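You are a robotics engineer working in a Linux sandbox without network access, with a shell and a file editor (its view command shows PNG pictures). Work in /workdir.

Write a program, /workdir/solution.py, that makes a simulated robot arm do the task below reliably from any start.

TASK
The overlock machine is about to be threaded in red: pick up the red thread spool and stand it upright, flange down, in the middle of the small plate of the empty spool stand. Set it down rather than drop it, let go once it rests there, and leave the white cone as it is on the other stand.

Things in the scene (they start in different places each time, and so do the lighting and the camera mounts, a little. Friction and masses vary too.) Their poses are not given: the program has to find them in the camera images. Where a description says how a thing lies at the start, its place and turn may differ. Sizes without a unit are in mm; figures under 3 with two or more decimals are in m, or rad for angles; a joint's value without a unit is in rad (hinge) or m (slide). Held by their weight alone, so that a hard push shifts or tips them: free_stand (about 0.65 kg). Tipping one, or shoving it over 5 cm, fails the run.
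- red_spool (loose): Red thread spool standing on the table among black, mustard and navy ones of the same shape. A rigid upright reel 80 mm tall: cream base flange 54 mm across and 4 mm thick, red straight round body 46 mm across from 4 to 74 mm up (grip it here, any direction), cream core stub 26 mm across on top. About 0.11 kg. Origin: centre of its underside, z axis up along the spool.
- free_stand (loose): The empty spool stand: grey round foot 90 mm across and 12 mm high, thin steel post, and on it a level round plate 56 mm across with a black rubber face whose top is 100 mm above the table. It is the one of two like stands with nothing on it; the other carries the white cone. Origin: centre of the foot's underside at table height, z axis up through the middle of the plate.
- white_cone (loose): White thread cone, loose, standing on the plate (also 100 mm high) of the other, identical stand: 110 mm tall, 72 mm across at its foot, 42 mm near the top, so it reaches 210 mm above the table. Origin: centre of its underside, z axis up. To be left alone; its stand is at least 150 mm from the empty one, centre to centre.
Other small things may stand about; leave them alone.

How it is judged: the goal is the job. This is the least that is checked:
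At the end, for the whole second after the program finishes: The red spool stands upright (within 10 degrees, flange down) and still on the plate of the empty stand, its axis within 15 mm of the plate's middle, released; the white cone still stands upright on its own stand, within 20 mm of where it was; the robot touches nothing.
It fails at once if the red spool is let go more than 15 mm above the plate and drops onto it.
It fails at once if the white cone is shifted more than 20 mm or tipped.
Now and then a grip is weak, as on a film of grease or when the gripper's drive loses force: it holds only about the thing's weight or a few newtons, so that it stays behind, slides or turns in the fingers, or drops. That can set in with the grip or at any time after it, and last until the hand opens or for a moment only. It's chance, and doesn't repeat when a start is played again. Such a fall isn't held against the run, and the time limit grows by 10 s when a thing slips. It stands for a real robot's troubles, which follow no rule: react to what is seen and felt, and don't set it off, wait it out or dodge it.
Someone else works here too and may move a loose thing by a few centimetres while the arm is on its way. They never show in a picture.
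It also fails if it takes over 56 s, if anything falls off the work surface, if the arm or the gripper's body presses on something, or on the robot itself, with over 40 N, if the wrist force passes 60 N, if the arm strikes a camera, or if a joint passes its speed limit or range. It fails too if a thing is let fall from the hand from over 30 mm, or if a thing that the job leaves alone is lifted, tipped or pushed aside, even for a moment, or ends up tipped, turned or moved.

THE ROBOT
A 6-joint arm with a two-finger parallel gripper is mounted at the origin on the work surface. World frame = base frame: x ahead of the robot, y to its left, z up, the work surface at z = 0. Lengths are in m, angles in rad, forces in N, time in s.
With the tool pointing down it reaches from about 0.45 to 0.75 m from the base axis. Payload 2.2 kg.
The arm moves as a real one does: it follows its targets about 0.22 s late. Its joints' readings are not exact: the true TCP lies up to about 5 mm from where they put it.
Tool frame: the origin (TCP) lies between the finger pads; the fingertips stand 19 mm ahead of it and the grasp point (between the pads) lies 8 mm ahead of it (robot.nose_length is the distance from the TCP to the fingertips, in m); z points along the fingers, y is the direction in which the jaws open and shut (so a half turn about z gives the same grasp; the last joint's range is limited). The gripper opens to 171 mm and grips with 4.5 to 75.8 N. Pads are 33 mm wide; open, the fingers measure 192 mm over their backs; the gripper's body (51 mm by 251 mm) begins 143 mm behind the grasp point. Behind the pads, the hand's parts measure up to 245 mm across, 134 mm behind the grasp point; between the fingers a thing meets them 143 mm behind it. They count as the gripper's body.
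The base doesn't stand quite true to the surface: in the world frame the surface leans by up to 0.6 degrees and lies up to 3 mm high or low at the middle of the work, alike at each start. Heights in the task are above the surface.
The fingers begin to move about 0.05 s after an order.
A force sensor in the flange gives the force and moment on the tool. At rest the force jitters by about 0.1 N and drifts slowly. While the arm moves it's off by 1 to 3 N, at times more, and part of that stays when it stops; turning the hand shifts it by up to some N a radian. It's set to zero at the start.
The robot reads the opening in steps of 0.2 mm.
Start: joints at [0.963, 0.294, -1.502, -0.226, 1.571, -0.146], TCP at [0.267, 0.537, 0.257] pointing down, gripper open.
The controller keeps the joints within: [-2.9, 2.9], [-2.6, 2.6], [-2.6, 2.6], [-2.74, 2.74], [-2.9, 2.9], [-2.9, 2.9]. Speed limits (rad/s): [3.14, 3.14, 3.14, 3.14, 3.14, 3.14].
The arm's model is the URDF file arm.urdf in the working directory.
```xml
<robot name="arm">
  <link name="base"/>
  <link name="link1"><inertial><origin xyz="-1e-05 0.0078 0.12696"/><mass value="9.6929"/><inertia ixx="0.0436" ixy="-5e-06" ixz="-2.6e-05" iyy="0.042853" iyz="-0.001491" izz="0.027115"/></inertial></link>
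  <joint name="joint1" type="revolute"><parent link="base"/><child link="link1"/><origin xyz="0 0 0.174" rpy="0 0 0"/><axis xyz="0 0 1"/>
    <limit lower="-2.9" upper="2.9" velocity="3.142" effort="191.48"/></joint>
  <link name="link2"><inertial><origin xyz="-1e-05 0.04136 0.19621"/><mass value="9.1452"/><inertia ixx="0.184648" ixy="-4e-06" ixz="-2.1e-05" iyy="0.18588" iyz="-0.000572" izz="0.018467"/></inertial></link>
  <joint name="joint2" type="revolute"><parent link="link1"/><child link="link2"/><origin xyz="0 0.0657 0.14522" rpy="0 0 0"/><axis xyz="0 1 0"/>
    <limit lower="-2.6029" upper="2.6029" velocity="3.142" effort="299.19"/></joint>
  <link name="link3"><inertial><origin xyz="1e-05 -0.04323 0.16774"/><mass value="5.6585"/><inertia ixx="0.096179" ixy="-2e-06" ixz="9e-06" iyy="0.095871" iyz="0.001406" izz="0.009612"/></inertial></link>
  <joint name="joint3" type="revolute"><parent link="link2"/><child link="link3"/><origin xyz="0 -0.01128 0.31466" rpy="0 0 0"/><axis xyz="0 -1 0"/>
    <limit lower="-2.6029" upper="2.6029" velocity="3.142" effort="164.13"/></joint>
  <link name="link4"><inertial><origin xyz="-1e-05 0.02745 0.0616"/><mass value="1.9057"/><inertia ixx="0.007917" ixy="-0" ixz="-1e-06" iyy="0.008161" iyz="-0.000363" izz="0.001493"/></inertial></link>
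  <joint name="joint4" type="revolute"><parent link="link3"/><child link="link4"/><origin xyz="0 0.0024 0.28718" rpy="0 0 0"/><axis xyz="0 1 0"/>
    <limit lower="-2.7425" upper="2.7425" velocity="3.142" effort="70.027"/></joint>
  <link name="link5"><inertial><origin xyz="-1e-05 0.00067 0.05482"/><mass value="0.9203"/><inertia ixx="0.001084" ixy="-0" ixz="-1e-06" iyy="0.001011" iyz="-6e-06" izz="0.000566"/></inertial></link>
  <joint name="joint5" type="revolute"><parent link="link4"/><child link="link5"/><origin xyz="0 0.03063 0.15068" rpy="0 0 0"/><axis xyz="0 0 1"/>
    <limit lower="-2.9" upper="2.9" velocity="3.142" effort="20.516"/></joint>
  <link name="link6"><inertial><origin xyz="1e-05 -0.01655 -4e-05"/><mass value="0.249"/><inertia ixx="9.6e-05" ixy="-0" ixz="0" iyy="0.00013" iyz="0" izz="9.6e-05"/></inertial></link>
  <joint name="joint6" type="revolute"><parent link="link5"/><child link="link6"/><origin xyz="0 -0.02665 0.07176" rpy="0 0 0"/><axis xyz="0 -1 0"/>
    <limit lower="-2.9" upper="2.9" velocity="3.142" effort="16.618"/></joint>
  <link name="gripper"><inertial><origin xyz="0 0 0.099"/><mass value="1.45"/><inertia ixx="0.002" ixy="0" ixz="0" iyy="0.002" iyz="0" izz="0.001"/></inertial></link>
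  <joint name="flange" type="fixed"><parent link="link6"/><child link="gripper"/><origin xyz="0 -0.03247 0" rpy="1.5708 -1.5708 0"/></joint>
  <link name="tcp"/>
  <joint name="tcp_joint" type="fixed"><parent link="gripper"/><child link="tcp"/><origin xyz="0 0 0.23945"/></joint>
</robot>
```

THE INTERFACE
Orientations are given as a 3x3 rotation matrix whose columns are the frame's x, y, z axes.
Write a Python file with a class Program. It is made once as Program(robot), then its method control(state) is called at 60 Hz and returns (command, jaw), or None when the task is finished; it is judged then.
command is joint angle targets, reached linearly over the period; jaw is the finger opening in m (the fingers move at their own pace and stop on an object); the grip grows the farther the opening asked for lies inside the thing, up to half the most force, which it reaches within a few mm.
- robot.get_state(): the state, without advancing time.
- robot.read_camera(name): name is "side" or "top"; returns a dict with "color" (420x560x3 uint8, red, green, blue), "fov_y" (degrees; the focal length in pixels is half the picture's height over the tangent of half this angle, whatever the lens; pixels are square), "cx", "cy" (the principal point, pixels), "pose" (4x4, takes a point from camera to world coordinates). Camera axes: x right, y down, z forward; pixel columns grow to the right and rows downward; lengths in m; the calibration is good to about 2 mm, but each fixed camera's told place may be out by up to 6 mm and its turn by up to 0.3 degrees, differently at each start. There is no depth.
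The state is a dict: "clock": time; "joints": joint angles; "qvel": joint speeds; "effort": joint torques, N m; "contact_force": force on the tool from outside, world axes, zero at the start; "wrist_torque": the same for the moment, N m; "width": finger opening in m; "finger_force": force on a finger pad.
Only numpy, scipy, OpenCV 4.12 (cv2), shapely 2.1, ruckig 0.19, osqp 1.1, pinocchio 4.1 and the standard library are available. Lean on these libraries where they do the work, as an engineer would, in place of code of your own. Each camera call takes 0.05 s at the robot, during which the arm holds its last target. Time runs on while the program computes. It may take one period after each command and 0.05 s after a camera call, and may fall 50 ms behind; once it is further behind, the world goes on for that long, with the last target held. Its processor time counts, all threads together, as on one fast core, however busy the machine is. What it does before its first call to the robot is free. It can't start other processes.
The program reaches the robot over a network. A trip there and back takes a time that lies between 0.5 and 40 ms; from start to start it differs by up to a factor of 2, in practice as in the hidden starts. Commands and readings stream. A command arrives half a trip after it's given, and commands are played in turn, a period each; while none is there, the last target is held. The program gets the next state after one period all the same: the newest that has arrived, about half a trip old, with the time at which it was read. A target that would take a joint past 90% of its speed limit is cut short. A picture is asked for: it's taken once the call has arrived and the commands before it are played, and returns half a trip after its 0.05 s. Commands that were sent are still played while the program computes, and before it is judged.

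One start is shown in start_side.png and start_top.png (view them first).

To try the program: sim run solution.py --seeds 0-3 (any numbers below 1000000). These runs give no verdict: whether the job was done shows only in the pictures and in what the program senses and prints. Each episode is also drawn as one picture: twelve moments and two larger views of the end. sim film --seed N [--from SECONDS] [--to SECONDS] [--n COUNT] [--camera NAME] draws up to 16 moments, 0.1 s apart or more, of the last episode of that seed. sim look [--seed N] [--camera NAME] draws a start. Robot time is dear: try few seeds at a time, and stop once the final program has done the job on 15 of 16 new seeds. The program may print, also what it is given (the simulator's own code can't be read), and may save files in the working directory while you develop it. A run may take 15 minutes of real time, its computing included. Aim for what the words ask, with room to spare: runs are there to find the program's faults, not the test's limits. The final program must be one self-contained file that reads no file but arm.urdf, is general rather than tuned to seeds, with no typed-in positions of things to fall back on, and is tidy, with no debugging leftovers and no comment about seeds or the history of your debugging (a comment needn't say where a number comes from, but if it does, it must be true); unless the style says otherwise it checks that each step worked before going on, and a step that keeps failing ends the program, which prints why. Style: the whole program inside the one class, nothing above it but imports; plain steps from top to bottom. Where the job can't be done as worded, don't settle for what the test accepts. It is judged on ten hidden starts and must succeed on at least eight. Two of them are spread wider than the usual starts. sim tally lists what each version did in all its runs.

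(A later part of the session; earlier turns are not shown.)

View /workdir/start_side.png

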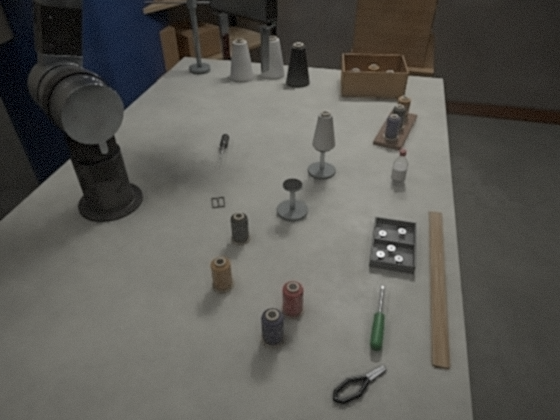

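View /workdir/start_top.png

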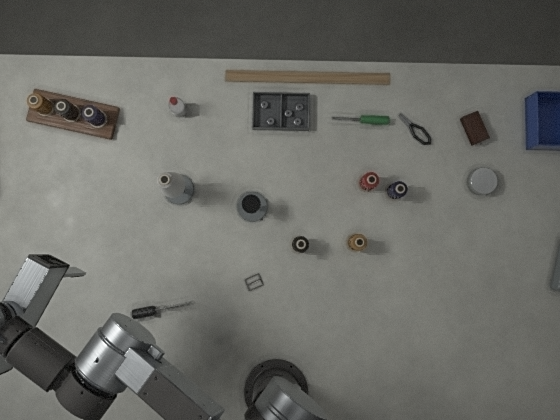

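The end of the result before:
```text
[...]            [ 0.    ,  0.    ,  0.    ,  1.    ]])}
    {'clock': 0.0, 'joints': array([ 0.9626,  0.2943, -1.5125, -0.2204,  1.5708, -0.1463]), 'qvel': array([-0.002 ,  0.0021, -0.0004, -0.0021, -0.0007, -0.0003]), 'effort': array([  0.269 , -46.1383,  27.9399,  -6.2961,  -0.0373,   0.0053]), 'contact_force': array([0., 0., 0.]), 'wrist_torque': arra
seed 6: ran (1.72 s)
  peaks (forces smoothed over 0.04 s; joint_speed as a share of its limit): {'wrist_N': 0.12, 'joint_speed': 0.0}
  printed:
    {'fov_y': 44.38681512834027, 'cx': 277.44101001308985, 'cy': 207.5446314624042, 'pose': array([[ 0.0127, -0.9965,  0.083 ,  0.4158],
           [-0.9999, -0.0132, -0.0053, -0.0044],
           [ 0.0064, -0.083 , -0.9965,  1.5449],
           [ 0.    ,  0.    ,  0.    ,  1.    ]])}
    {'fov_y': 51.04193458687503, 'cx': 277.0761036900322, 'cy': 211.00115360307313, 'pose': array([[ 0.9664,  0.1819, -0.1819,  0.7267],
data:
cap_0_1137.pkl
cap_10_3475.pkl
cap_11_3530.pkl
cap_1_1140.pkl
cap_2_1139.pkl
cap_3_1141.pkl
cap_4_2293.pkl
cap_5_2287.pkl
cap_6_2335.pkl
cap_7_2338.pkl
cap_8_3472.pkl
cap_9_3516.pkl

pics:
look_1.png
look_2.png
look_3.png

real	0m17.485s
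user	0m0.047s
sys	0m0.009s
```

```bash
cd /workdir; cat > dev/mont.py <<'E'
import pickle,glob,cv2,numpy as np
fs=sorted(glob.glob('data/cap_*'),key=lambda f:int(f.split('_')[1]))
D=[pickle.load(open(f,'rb')) for f in fs]
for n in('top','side'):
    ims=[np.mean([c['color'] for c in d[n]],0).astype(np.uint8)[...,::-1] for d in D]
    cv2.imwrite(f'pics/m_{n}.png',np.vstack([np.hstack(ims[i:i+3]) for i in range(0,12,3)]))
print(D[0]['state'], D[0]['top'][0].keys())
print(np.std(D[0]['top'][0]['color'].astype(float)-D[0]['top'][1]['color'])/1.414)
E
python3 dev/mont.py
```

View /workdir/pics/m_top.png

View /workdir/pics/m_side.png

```text
{'clock': 0.0, 'joints': array([ 0.96259586,  0.29433974, -1.51246835, -0.2203732 ,  1.57083884,
       -0.14629784]), 'qvel': array([-0.00290399,  0.00027158, -0.00112561, -0.00037295,  0.00085795,
        0.0015388 ]), 'effort': array([ 2.72293992e-01, -4.60987227e+01,  2.79598931e+01, -6.30392316e+00,
       -1.26224314e-02,  1.06008422e-02]), 'contact_force': array([0., 0., 0.]), 'wrist_torque': array([0.01122738, 0.00748449, 0.0042306 ]), 'finger_force': 0.0, 'width': 0.171384} dict_keys(['color', 'fov_y', 'cx', 'cy', 'pose'])
2.1039041132035554
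```

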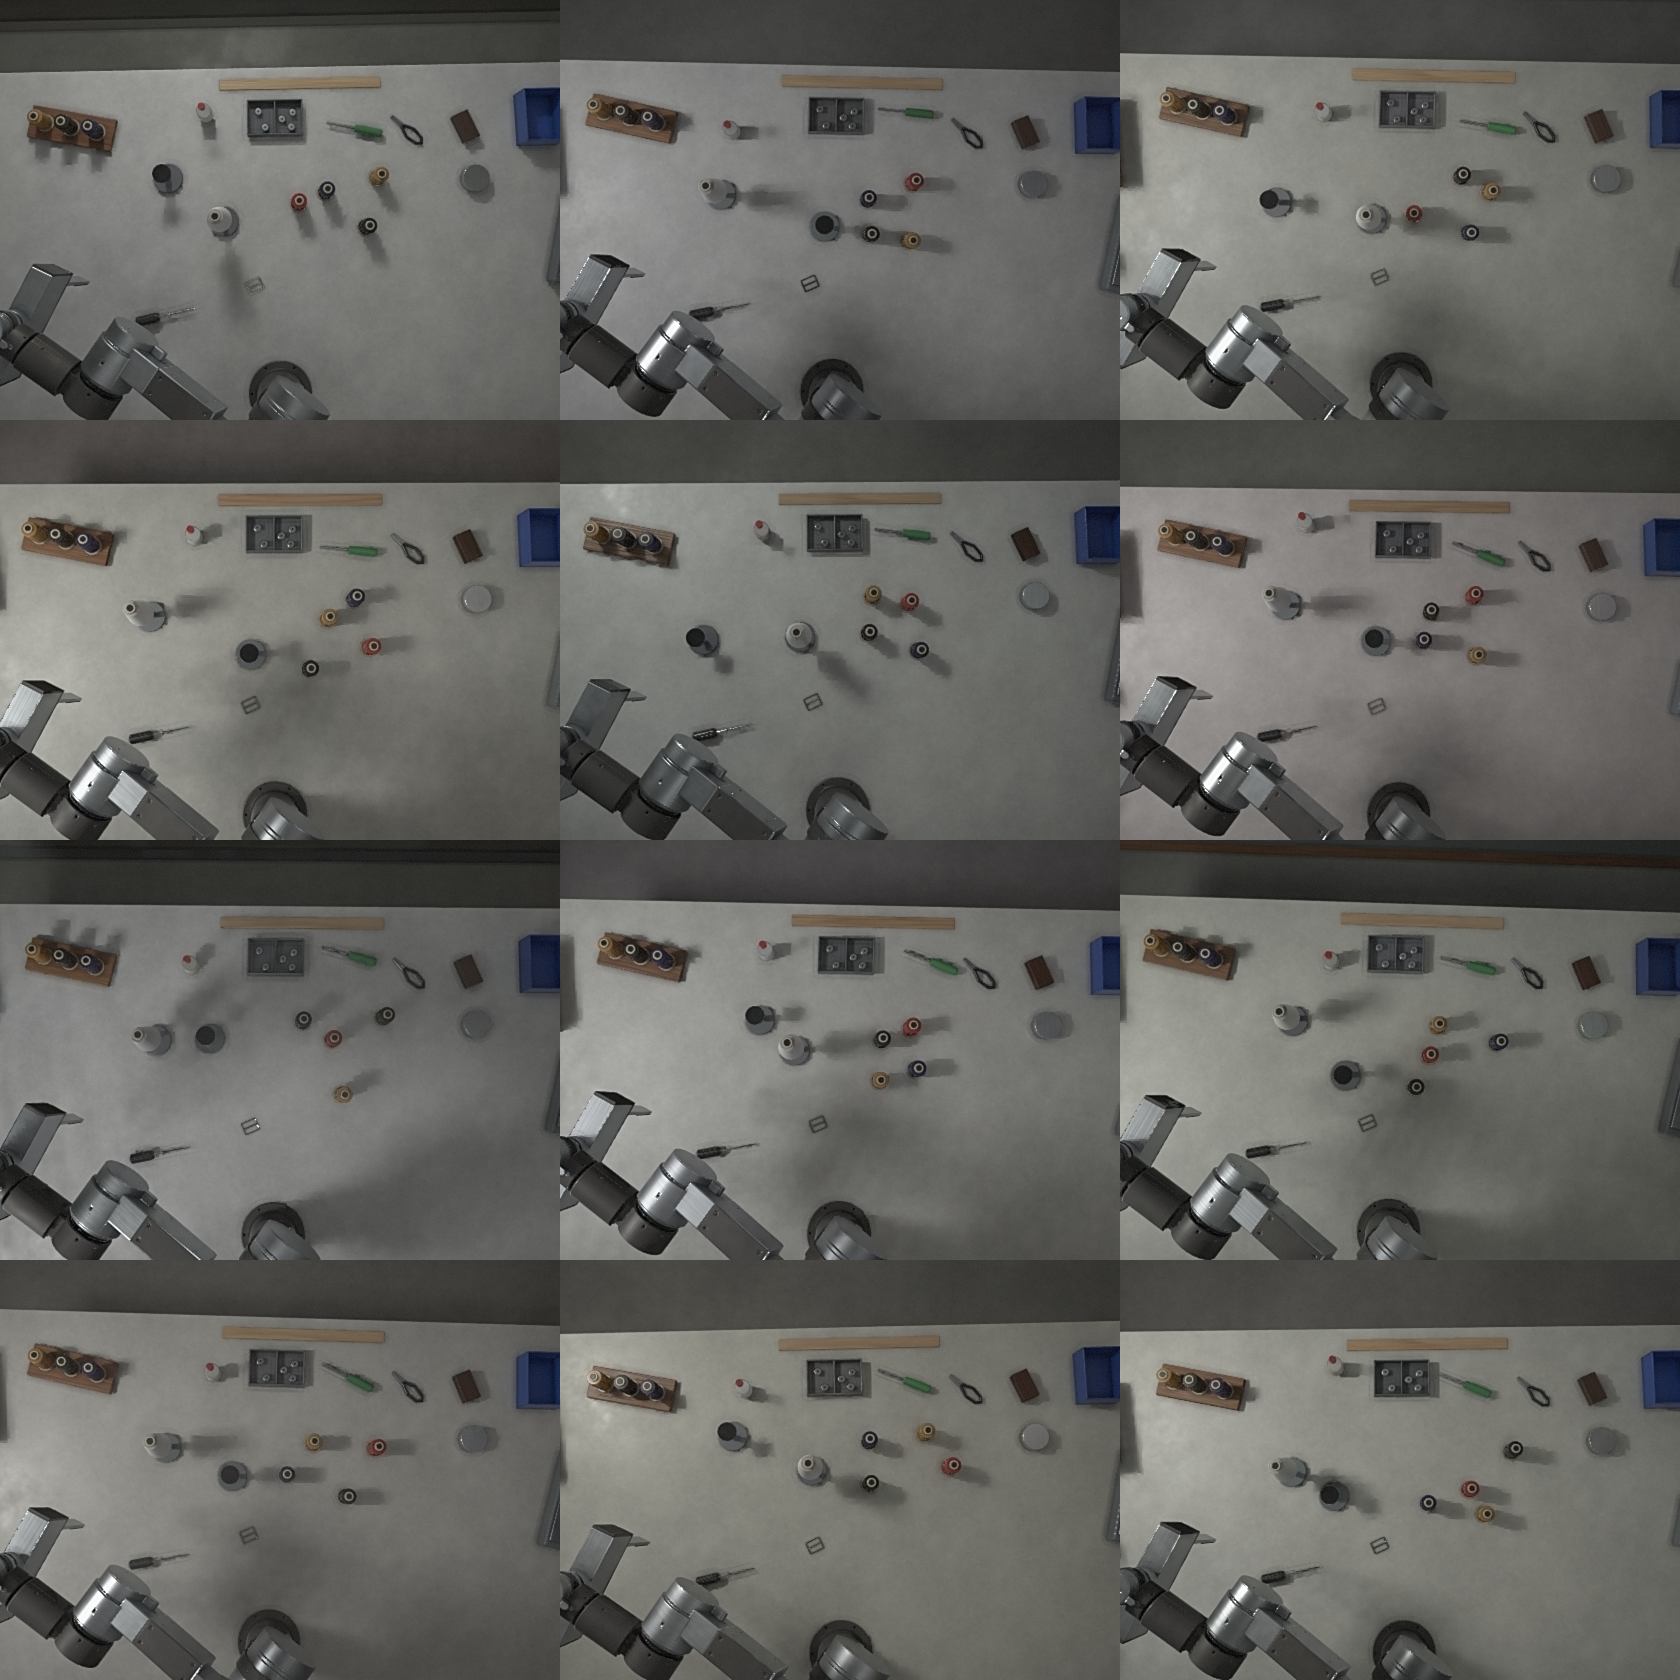

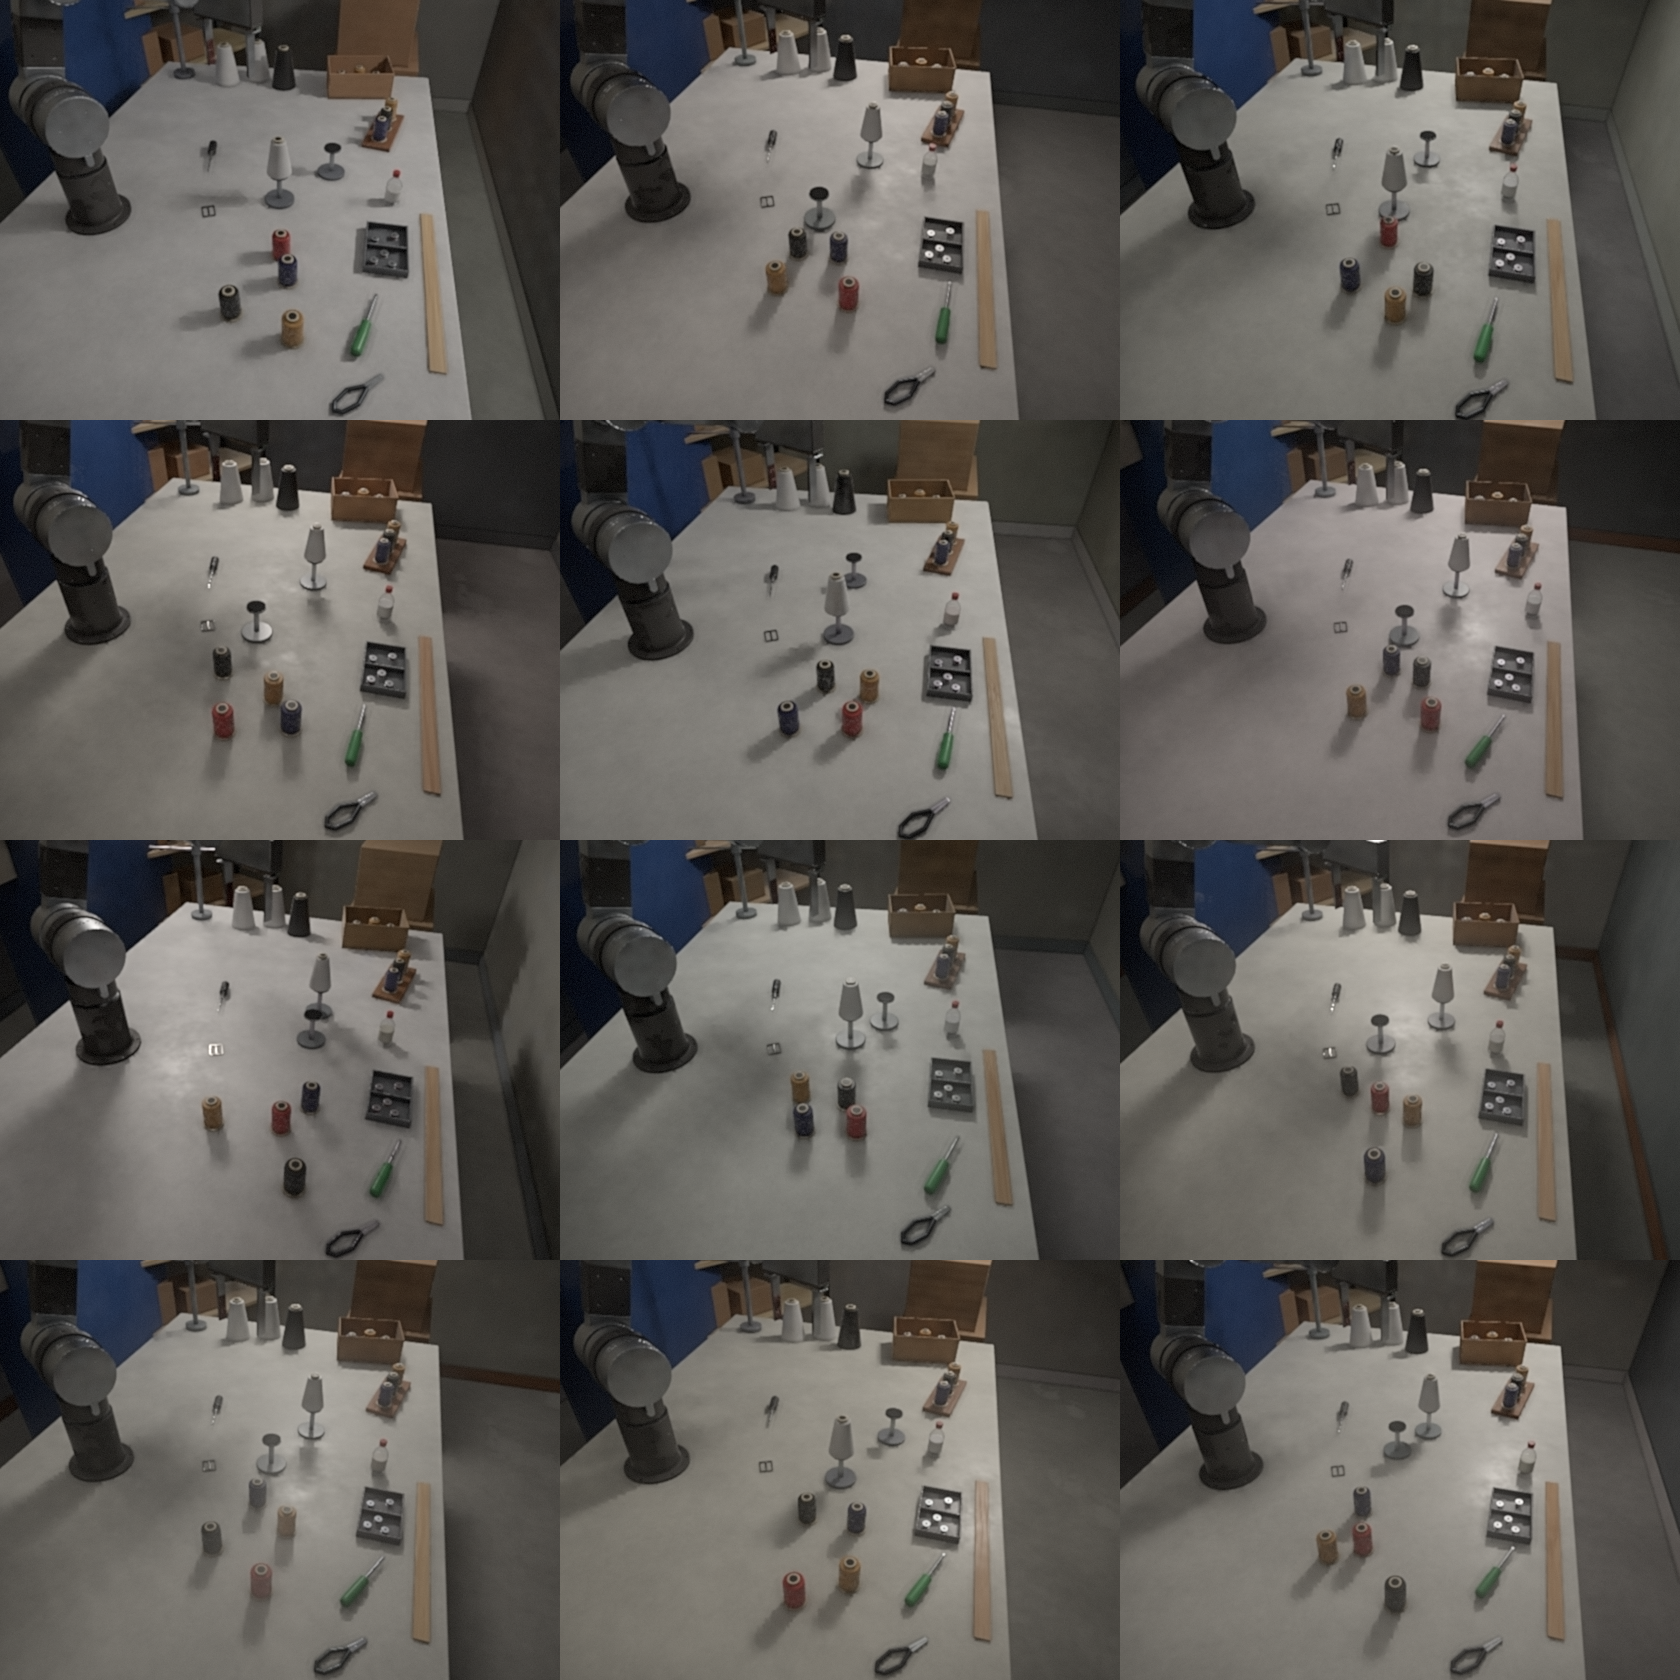

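```bash
cd /workdir; cat > dev/zoom.py <<'E'
import pickle,glob,cv2,numpy as np
fs=sorted(glob.glob('data/cap_*'),key=lambda f:int(f.split('_')[1]))
D=[pickle.load(open(f,'rb')) for f in fs]
o=[]
for i in (0,6,9,11):
    im=np.mean([c['color'] for c in D[i]['top']],0).astype(np.uint8)[...,::-1]
    o.append(cv2.resize(im[165:265,120:420],None,fx=5,fy=5,interpolation=cv2.INTER_CUBIC))
cv2.imwrite('pics/z.png',cv2.convertScaleAbs(np.vstack(o),alpha=1.5))
o=[]
for i in (0,6,9,11):
    im=np.mean([c['color'] for c in D[i]['side']],0).astype(np.uint8)[...,::-1]
    o.append(cv2.resize(im[100:360,190:370],None,fx=4,fy=4,interpolation=cv2.INTER_CUBIC))
cv2.imwrite('pics/z2.png',cv2.convertScaleAbs(np.vstack([np.hstack(o[:2]),np.hstack(o[2:])]),alpha=1.5))
E
python3 dev/zoom.py
```

View /workdir/pics/z.png

View /workdir/pics/z2.png

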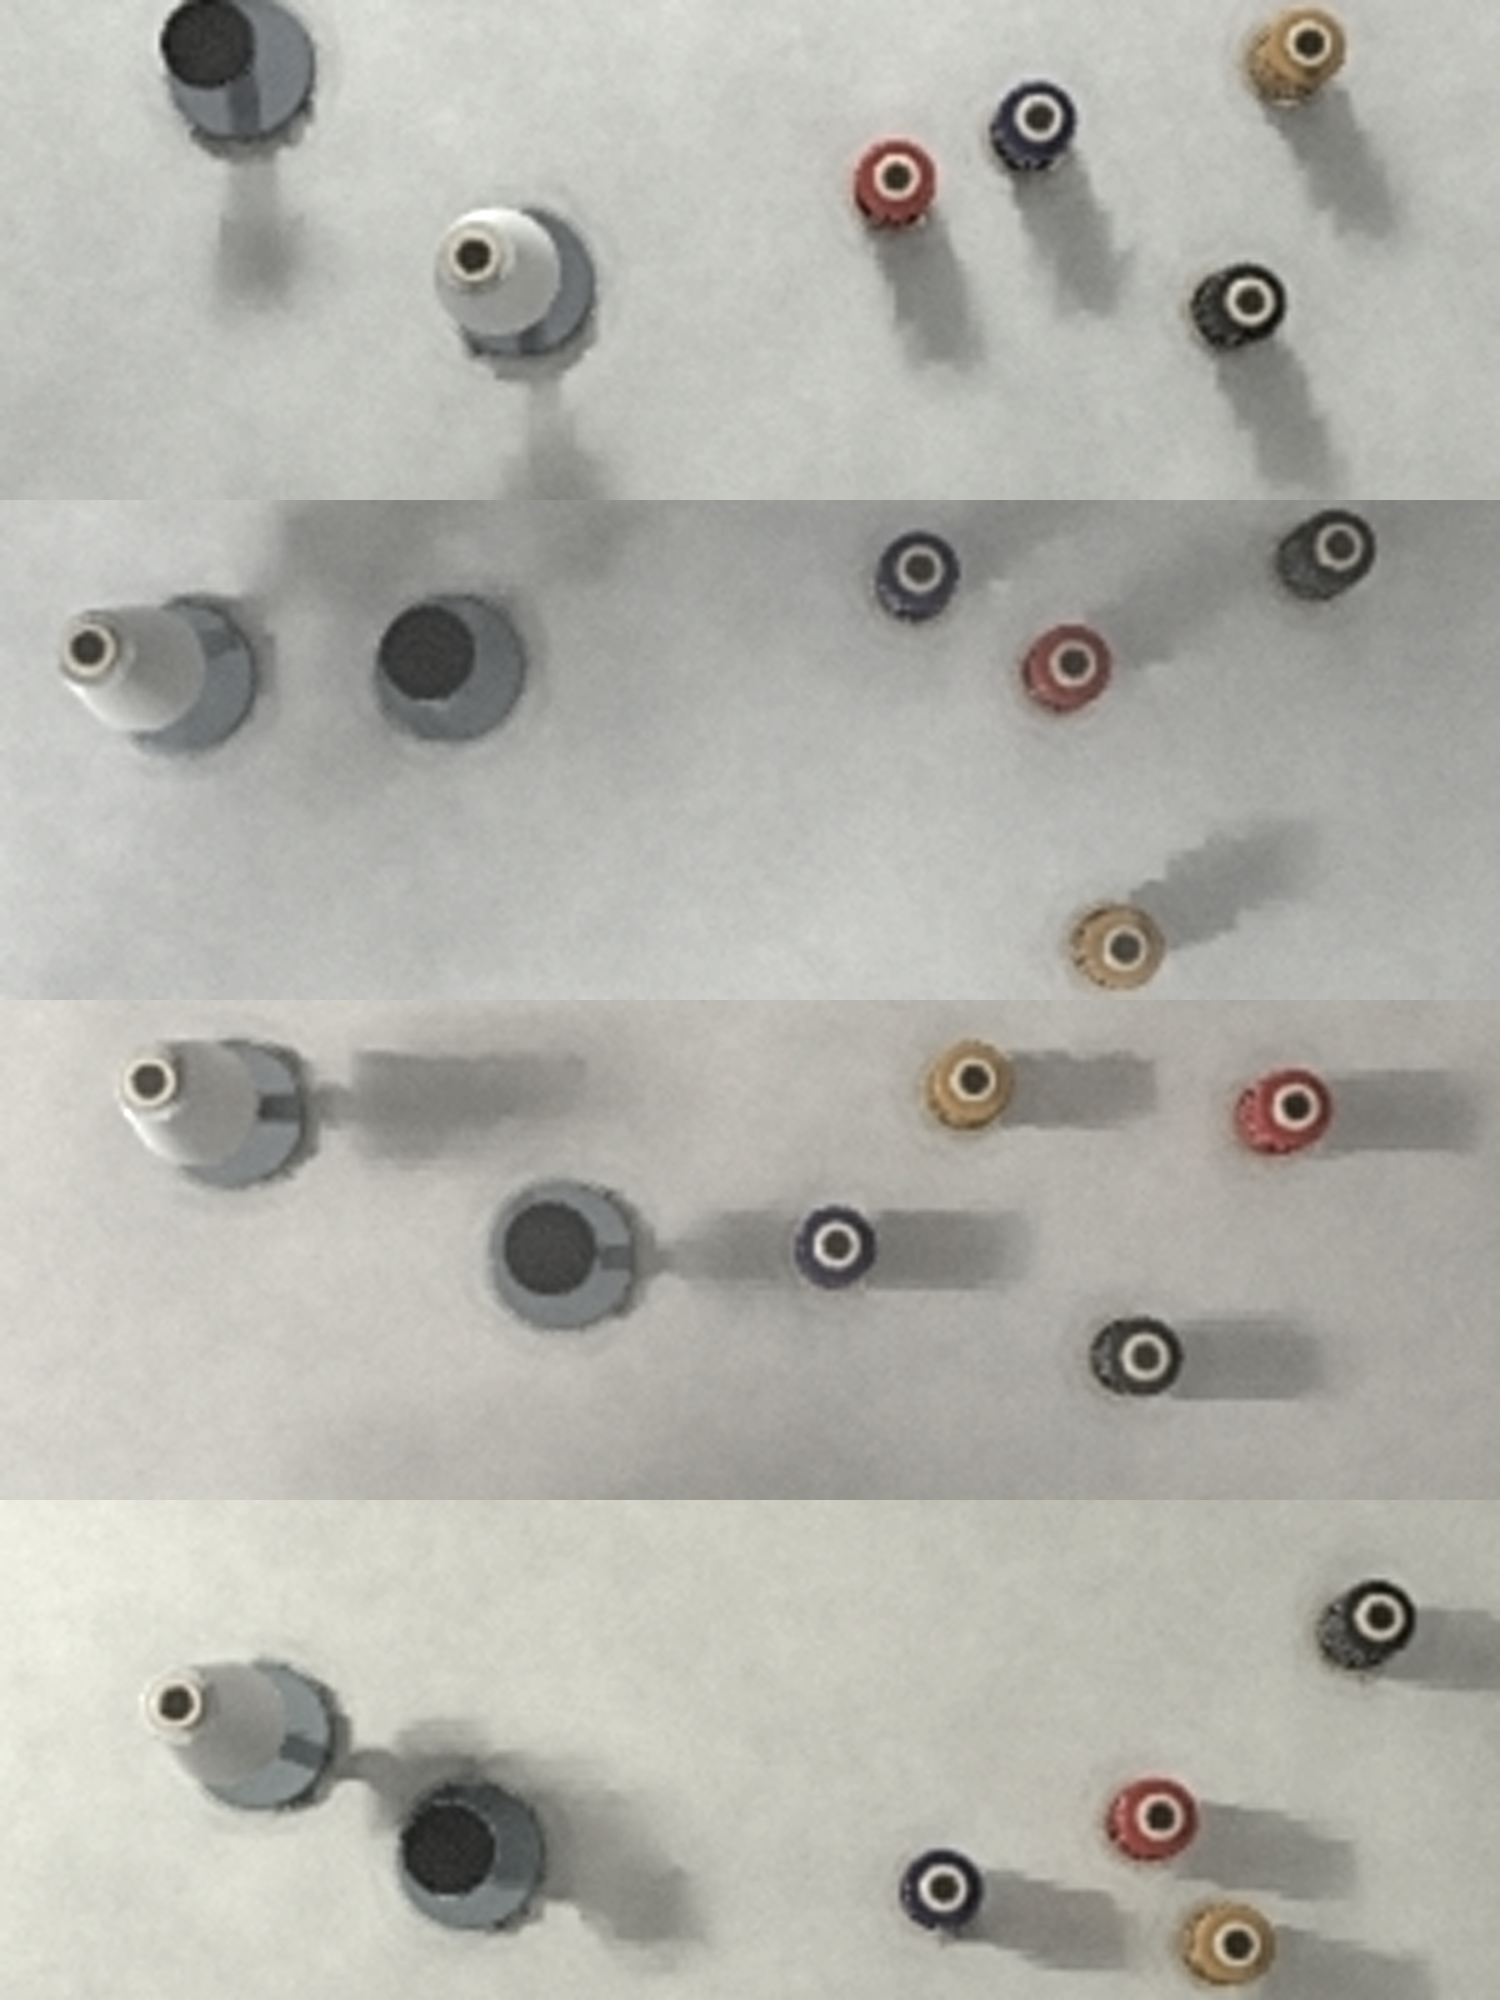

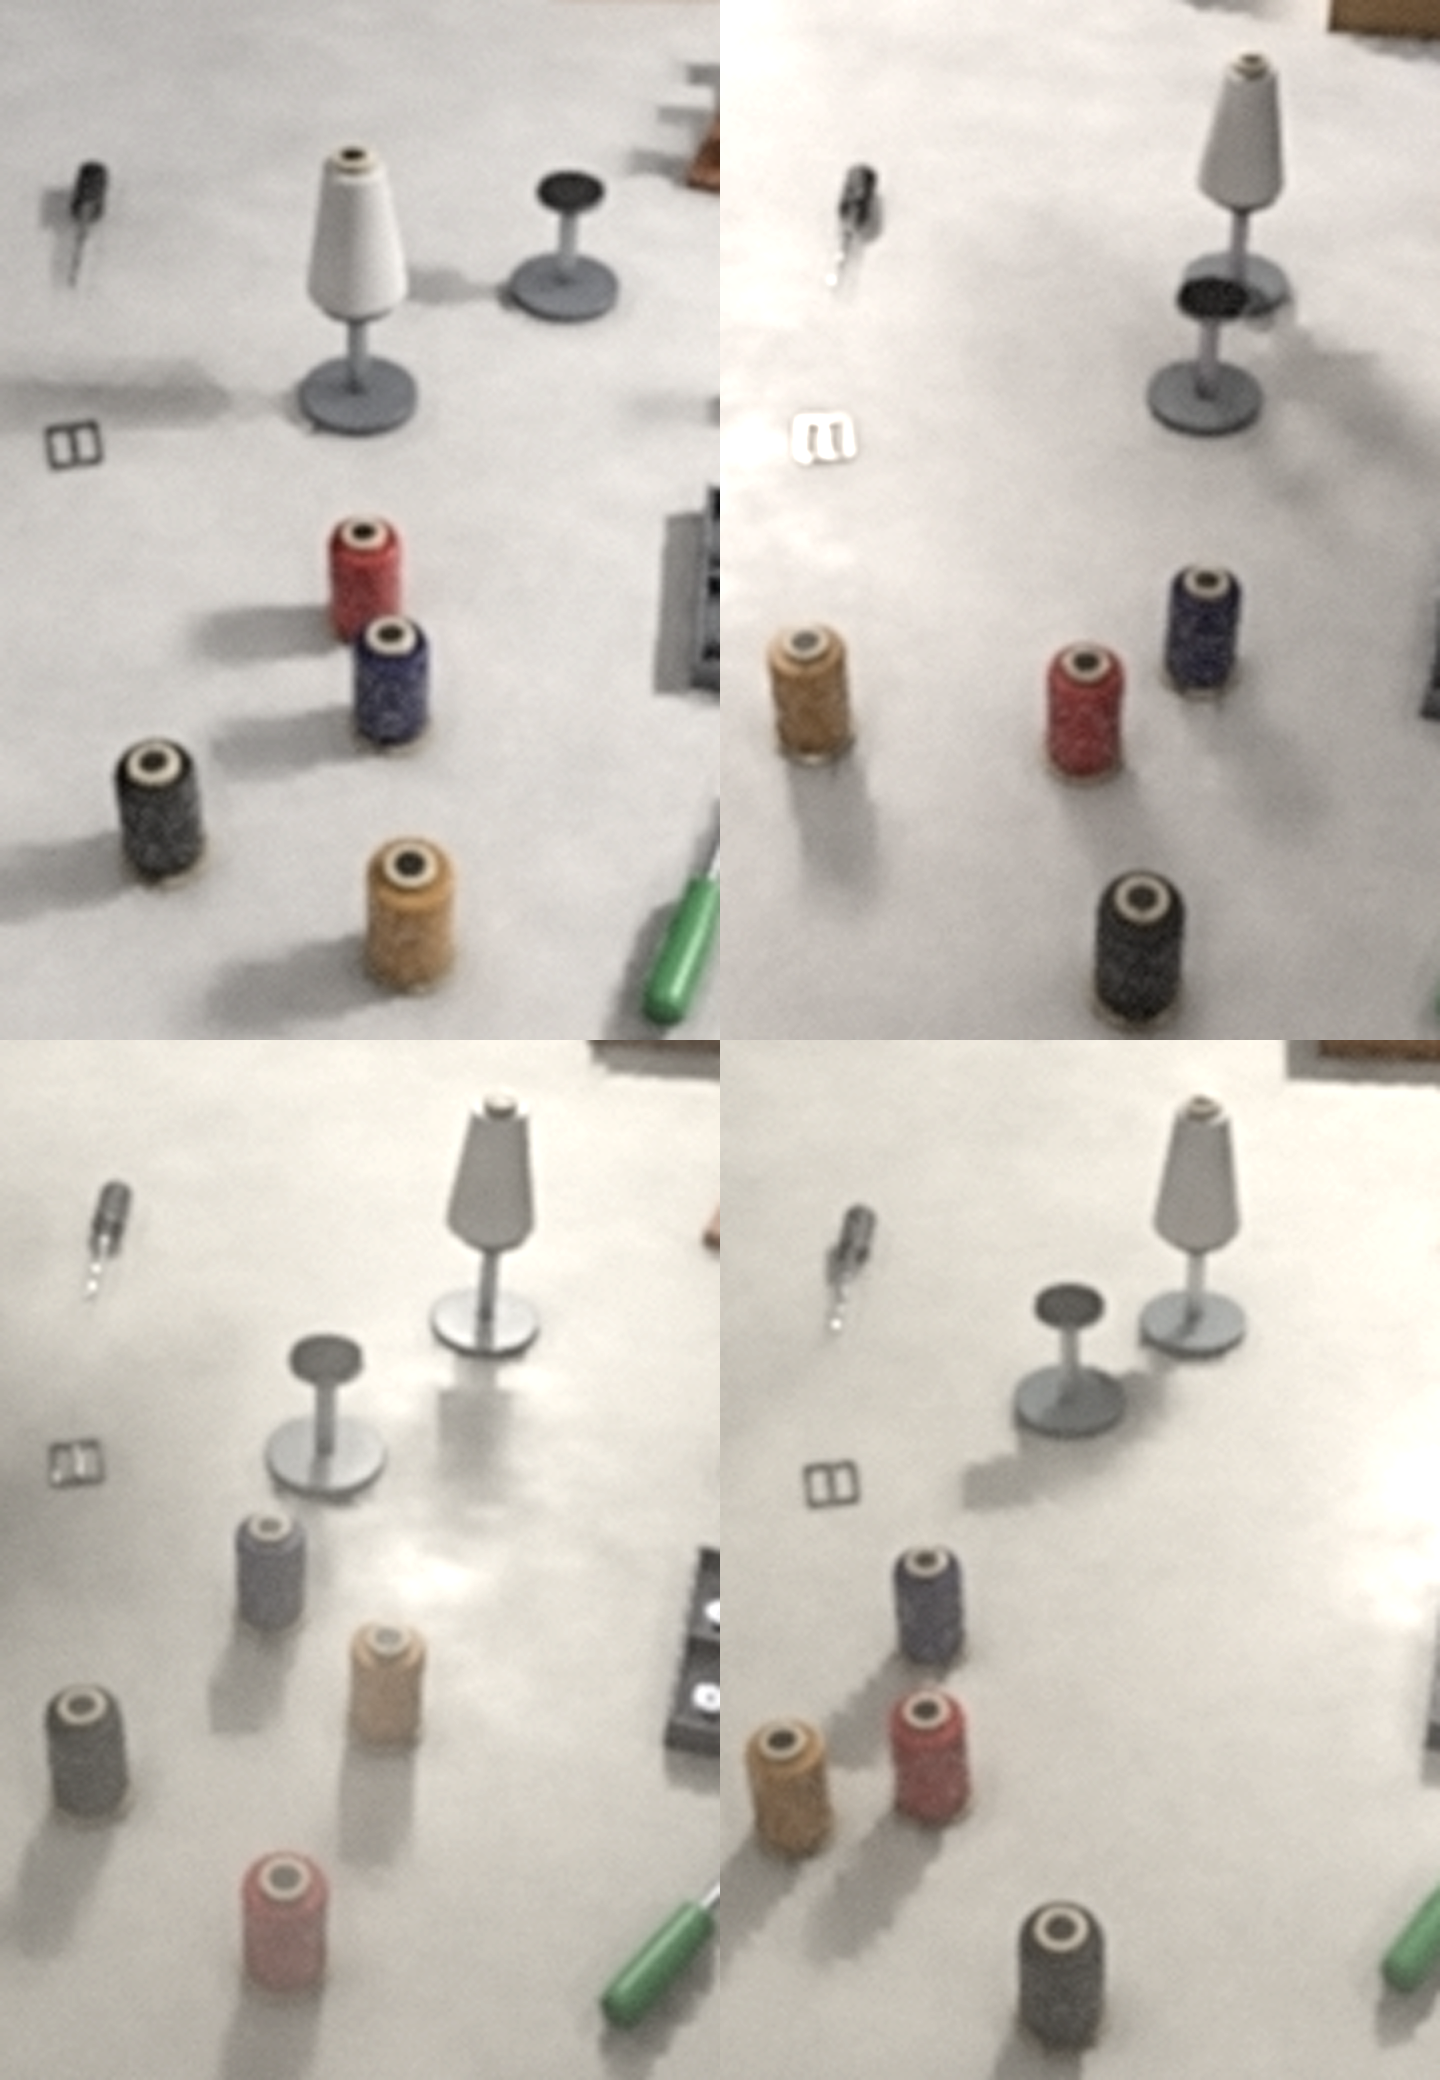

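```bash
cd /workdir; cat > dev/p1.py <<'E'
import pickle,glob,cv2,numpy as np,time
np.set_printoptions(precision=3,suppress=True,linewidth=200)
fs=sorted(glob.glob('data/cap_*'),key=lambda f:int(f.split('_')[1]))
D=[pickle.load(open(f,'rb')) for f in fs]
def proj(c,P):
    f=210/np.tan(np.radians(c['fov_y'])/2);p=(P-c['pose'][:3,3])@c['pose'][:3,:3]
    return p[...,:2]/p[...,2:]*f+[c['cx'],c['cy']]
def ortho(c,im,ctr,half,z,res):
    xs=np.arange(-half[0],half[0]+1e-9,res)+ctr[0];ys=np.arange(-half[1],half[1]+1e-9,res)+ctr[1]
    X,Y=np.meshgrid(xs,ys,indexing='ij');uv=proj(c,np.stack([X,Y,0*X+z],-1)).astype(np.float32)
    return cv2.remap(im,uv[...,0],uv[...,1],cv2.INTER_CUBIC),xs,ys
def tmpl(prof,R,res,blur=.0015):
    n=int(R/res);g=np.arange(-n,n+1)*res;r=np.hypot(*np.meshgrid(g,g))
    t=np.interp(r,*prof).astype(np.float32)
    return t,(r<=R).astype(np.float32),n
ring=(([0,.006,.009,.0115,.0145,.02],[0,0,1,1,.1,.1]),.018)
cring=(([0,.006,.009,.0115,.0145,.02],[0,0,1,1,.8,.8]),.016)
plate=(([0,.026,.030,.04],[0,0,1,1]),.036)
for d in D:
  print()
  for n in('top','side'):
    c=d[n][0];im=np.mean([k['color'] for k in d[n]],0).astype(np.float32)
    for name,T,z,k in(('ring',ring,.08,6),('cone',cring,.21,6),('plate',plate,.1,3)):
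        o,xs,ys=ortho(c,im,(.58,0),(.3,.52),z,.002)
        t,m,h=tmpl(*T,.002)
        s=cv2.matchTemplate(np.log(o[...,1].clip(5)),t,cv2.TM_CCOEFF_NORMED,mask=m);s=np.nan_to_num(s)
        out=[]
        for _ in range(k):
            i,j=np.unravel_index(s.argmax(),s.shape);out.append('(%.3f %.3f|%.2f)'%(xs[i+h],ys[j+h],s[i,j]));s[max(i-15,0):i+15,max(j-15,0):j+15]=0
        print(n,name,*out)
# straightness of the table edge
for d in D[:4]:
    im=np.mean([k['color'] for k in d['top']],0).mean(2);g=np.diff(cv2.GaussianBlur(im,(0,0),1),axis=0)[45:78]
    i=g.argmax(0);u=np.arange(560);i=i.clip(1,31);a,b,c_=g[i-1,u],g[i,u],g[i+1,u];v=45.5+i+.5*(a-c_)/(a-2*b+c_)
    p=np.polyfit(u-277,v,2);print(p*[1e5,1,1],np.std(v-np.polyval(p,u-277)))
E
python3 dev/p1.py
```

```text

top ring (0.552 -0.054|0.92) (0.584 -0.138|0.87) (0.476 -0.254|0.83) (0.624 -0.296|0.65) (0.650 -0.128|0.46) (0.766 0.298|0.45)
top cone (0.500 0.174|0.91) (0.604 -0.268|0.86) (0.452 0.144|0.70) (0.752 -0.304|0.67) (0.764 0.050|0.67) (0.814 -0.470|0.67)
top plate (0.634 0.336|0.88) (0.512 0.308|0.78) (0.692 0.186|0.65)
side ring (0.590 -0.152|0.68) (0.482 -0.270|0.65) (0.630 -0.308|0.61) (0.558 -0.070|0.54) (0.736 0.232|0.51) (0.354 -0.022|0.45)
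side cone (0.806 -0.182|0.87) (0.506 0.158|0.87) (0.558 -0.090|0.79) (0.768 -0.256|0.77) (0.660 0.036|0.75) (0.816 0.042|0.71)
side plate (0.642 0.314|0.88) (0.566 0.172|0.73) (0.636 -0.374|0.70)

top ring (0.624 -0.234|0.88) (0.466 -0.106|0.84) (0.572 -0.096|0.83) (0.450 -0.226|0.62) (0.372 0.492|0.53) (0.636 -0.104|0.51)
top cone (0.578 0.344|0.89) (0.444 -0.204|0.89) (0.784 -0.060|0.79) (0.744 0.294|0.70) (0.788 0.034|0.66) (0.554 0.282|0.66)
top plate (0.488 0.030|0.90) (0.560 0.216|0.70) (0.614 -0.226|0.65)
side ring (0.622 -0.230|0.64) (0.464 -0.104|0.58) (0.568 -0.094|0.57) (0.766 0.302|0.50) (0.448 -0.222|0.48) (0.512 0.292|0.41)
side cone (0.762 0.142|0.78) (0.576 0.320|0.72) (0.494 -0.328|0.72) (0.810 -0.420|0.72) (0.658 0.324|0.71) (0.686 0.462|0.69)
side plate (0.488 0.028|0.90) (0.480 -0.290|0.62) (0.588 0.086|0.61)

top ring (0.502 -0.030|0.86) (0.450 -0.196|0.86) (0.618 -0.170|0.85) (0.572 -0.258|0.65) (0.392 0.058|0.48) (0.378 0.210|0.46)
top cone (0.486 0.098|0.91) (0.558 -0.234|0.89) (0.784 0.026|0.76) (0.762 -0.038|0.69) (0.772 0.230|0.69) (0.740 0.008|0.69)
top plate (0.528 0.382|0.90) (0.516 0.268|0.76) (0.494 -0.032|0.65)
side ring (0.452 -0.194|0.64) (0.620 -0.166|0.59) (0.574 -0.252|0.54) (0.354 -0.022|0.49) (0.504 -0.028|0.48) (0.606 0.134|0.48)
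side cone (0.788 0.072|0.83) (0.726 -0.064|0.72) (0.730 0.438|0.70) (0.752 -0.456|0.69) (0.492 0.076|0.68) (0.680 0.050|0.67)
side plate (0.534 0.370|0.87) (0.594 -0.324|0.65) (0.552 0.138|0.64)

top ring (0.482 -0.278|0.86) (0.626 -0.236|0.86) (0.422 -0.100|0.85) (0.568 -0.158|0.65) (0.794 0.238|0.48) (0.540 0.476|0.46)
top cone (0.578 0.374|0.90) (0.552 -0.144|0.90) (0.560 0.304|0.77) (0.786 0.220|0.71) (0.786 -0.062|0.70) (0.474 -0.254|0.66)
top plate (0.464 0.072|0.90) (0.592 0.248|0.66) (0.464 -0.050|0.65)
side ring (0.476 -0.278|0.76) (0.620 -0.234|0.67) (0.416 -0.102|0.55) (0.548 0.484|0.42) (0.562 -0.156|0.42) (0.804 0.212|0.41)
side cone (0.796 0.064|0.79) (0.754 -0.444|0.73) (0.402 -0.160|0.72) (0.516 0.032|0.68) (0.522 -0.158|0.67) (0.510 0.122|0.66)
side plate (0.458 0.066|0.89) (0.616 0.126|0.70) (0.498 -0.152|0.64)

top ring (0.512 -0.096|0.88) (0.600 -0.218|0.87) (0.458 -0.242|0.86) (0.624 -0.110|0.65) (0.702 -0.016|0.53) (0.362 0.056|0.46)
top cone (0.502 0.106|0.94) (0.604 -0.098|0.92) (0.466 0.068|0.74) (0.772 0.034|0.73) (0.582 -0.198|0.67) (0.638 0.372|0.66)
top plate (0.500 0.394|0.85) (0.422 0.314|0.79) (0.454 -0.232|0.66)
side ring (0.600 -0.216|0.73) (0.458 -0.242|0.70) (0.512 -0.094|0.56) (0.624 -0.106|0.46) (0.332 0.212|0.42) (0.724 0.186|0.42)
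side cone (0.498 0.110|0.86) (0.804 -0.178|0.81) (0.804 0.058|0.76) (0.426 0.280|0.76) (0.552 -0.122|0.74) (0.782 -0.424|0.73)
side plate (0.498 0.392|0.87) (0.456 -0.088|0.71) (0.500 0.100|0.63)

top ring (0.590 -0.086|0.87) (0.504 -0.066|0.86) (0.640 -0.214|0.85) (0.462 -0.222|0.67) (0.340 -0.502|0.48) (0.626 0.006|0.47)
top cone (0.612 0.352|0.91) (0.454 -0.204|0.85) (0.772 -0.064|0.73) (0.580 0.288|0.71) (0.776 0.026|0.69) (0.824 0.272|0.68)
top plate (0.502 0.076|0.91) (0.628 -0.210|0.64) (0.580 -0.086|0.64)
side ring (0.506 -0.066|0.72) (0.642 -0.214|0.59) (0.464 -0.224|0.49) (0.346 -0.018|0.46) (0.592 -0.086|0.45) (0.442 0.394|0.41)
side cone (0.840 0.118|0.79) (0.814 -0.186|0.73) (0.560 -0.150|0.68) (0.656 -0.200|0.67) (0.608 0.328|0.64) (0.542 -0.186|0.63)
side plate (0.504 0.072|0.92) (0.626 0.102|0.63) (0.358 -0.042|0.62)

top ring (0.570 -0.174|0.90) (0.622 -0.086|0.88) (0.640 -0.328|0.86) (0.408 -0.204|0.68) (0.390 0.466|0.47) (0.354 0.016|0.43)
top cone (0.556 0.354|0.89) (0.408 -0.186|0.87) (0.760 0.232|0.72) (0.794 -0.130|0.67) (0.786 -0.164|0.63) (0.398 0.280|0.63)
top plate (0.568 0.192|0.92) (0.636 0.106|0.75) (0.564 -0.168|0.72)
side ring (0.642 -0.318|0.77) (0.572 -0.166|0.56) (0.626 -0.078|0.56) (0.364 -0.020|0.48) (0.314 0.462|0.44) (0.410 -0.196|0.41)
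side cone (0.612 -0.062|0.73) (0.782 0.084|0.71) (0.790 -0.434|0.69) (0.570 0.334|0.68) (0.312 0.300|0.67) (0.830 -0.208|0.66)
side plate (0.576 0.196|0.86) (0.670 0.000|0.64) (0.596 0.092|0.64)

top ring (0.480 -0.216|0.86) (0.604 -0.200|0.86) (0.564 -0.114|0.84) (0.444 -0.110|0.64) (0.774 0.370|0.47) (0.388 -0.334|0.45)
top cone (0.438 -0.100|0.92) (0.526 0.146|0.91) (0.780 0.028|0.71) (0.786 0.220|0.69) (0.512 0.094|0.68) (0.776 -0.064|0.67)
top plate (0.614 0.250|0.87) (0.624 0.142|0.75) (0.534 0.024|0.69)
side ring (0.476 -0.210|0.82) (0.598 -0.192|0.62) (0.558 -0.106|0.58) (0.386 0.436|0.49) (0.438 -0.104|0.46) (0.666 0.342|0.45)
side cone (0.394 -0.156|0.74) (0.800 0.074|0.74) (0.522 0.254|0.67) (0.568 -0.094|0.64) (0.498 0.338|0.64) (0.648 0.144|0.64)
side plate (0.612 0.252|0.90) (0.566 -0.086|0.74) (0.646 0.032|0.71)

top ring (0.422 -0.072|0.87) (0.516 -0.110|0.85) (0.560 -0.312|0.85) (0.606 -0.134|0.67) (0.440 0.462|0.44) (0.836 0.186|0.43)
top cone (0.608 0.300|0.91) (0.588 -0.120|0.89) (0.764 0.176|0.74) (0.784 -0.064|0.72) (0.592 0.238|0.68) (0.508 -0.100|0.62)
top plate (0.450 0.136|0.91) (0.456 0.004|0.74) (0.632 0.160|0.65)
side ring (0.558 -0.314|0.81) (0.516 -0.114|0.55) (0.444 0.154|0.47) (0.440 0.468|0.44) (0.420 -0.074|0.42) (0.796 -0.206|0.42)
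side cone (0.780 0.026|0.74) (0.556 -0.002|0.67) (0.640 0.022|0.66) (0.612 0.276|0.64) (0.402 -0.156|0.63) (0.710 0.450|0.63)
side plate (0.450 0.126|0.91) (0.792 -0.032|0.65) (0.660 0.044|0.64)

top ring (0.494 -0.038|0.92) (0.434 -0.218|0.87) (0.582 -0.302|0.87) (0.592 -0.116|0.66) (0.450 0.054|0.45) (0.470 0.446|0.42)
top cone (0.576 -0.106|0.89) (0.564 0.330|0.88) (0.782 -0.064|0.74) (0.552 0.264|0.72) (0.768 0.176|0.67) (0.566 -0.276|0.63)
top plate (0.488 0.124|0.91) (0.568 0.206|0.65) (0.316 0.066|0.65)
side ring (0.580 -0.294|0.77) (0.432 -0.208|0.69) (0.490 -0.026|0.50) (0.358 0.436|0.46) (0.518 0.206|0.42) (0.800 0.310|0.41)
side cone (0.786 0.048|0.77) (0.818 -0.166|0.69) (0.400 -0.138|0.68) (0.574 0.386|0.68) (0.564 0.318|0.62) (0.492 0.338|0.62)
side plate (0.484 0.132|0.91) (0.598 0.104|0.65) (0.792 -0.012|0.63)

top ring (0.542 -0.336|0.86) (0.498 -0.096|0.85) (0.626 -0.096|0.85) (0.646 -0.266|0.63) (0.320 0.076|0.44) (0.614 -0.486|0.44)
top cone (0.544 0.078|0.94) (0.624 -0.242|0.89) (0.782 0.034|0.73) (0.778 -0.060|0.70) (0.508 0.040|0.67) (0.762 0.256|0.67)
top plate (0.652 0.312|0.91) (0.600 0.212|0.76) (0.758 0.226|0.68)
side ring (0.532 -0.336|0.78) (0.614 -0.096|0.66) (0.488 -0.098|0.60) (0.636 -0.266|0.54) (0.636 0.340|0.53) (0.612 0.432|0.45)
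side cone (0.530 0.078|0.85) (0.774 0.106|0.81) (0.812 -0.178|0.75) (0.664 0.036|0.71) (0.654 -0.364|0.70) (0.580 -0.144|0.70)
side plate (0.640 0.308|0.91) (0.620 0.098|0.76) (0.646 -0.334|0.64)

top ring (0.470 -0.200|0.86) (0.584 -0.330|0.85) (0.428 -0.076|0.83) (0.396 -0.244|0.66) (0.346 0.372|0.49) (0.664 -0.130|0.43)
top cone (0.524 0.336|0.88) (0.394 -0.222|0.88) (0.772 0.030|0.69) (0.812 0.186|0.68) (0.462 -0.182|0.67) (0.768 -0.064|0.67)
top plate (0.454 0.206|0.82) (0.422 0.096|0.68) (0.464 -0.194|0.67)
side ring (0.592 -0.326|0.77) (0.474 -0.196|0.71) (0.434 -0.072|0.50) (0.402 -0.240|0.50) (0.348 -0.014|0.48) (0.408 0.412|0.42)
side cone (0.836 0.048|0.85) (0.814 -0.176|0.72) (0.456 -0.344|0.71) (0.648 0.464|0.70) (0.532 0.320|0.67) (0.606 0.154|0.66)
side plate (0.460 0.206|0.92) (0.468 -0.008|0.72) (0.358 -0.036|0.64)
[-0.005 -0.02  66.988] 0.11432532392133232
[-0.019  0.022 65.275] 0.0727914515666357
[-0.022  0.019 58.181] 0.07029266427262221
[ 0.076 -0.003 62.813] 0.06580670130937066
```

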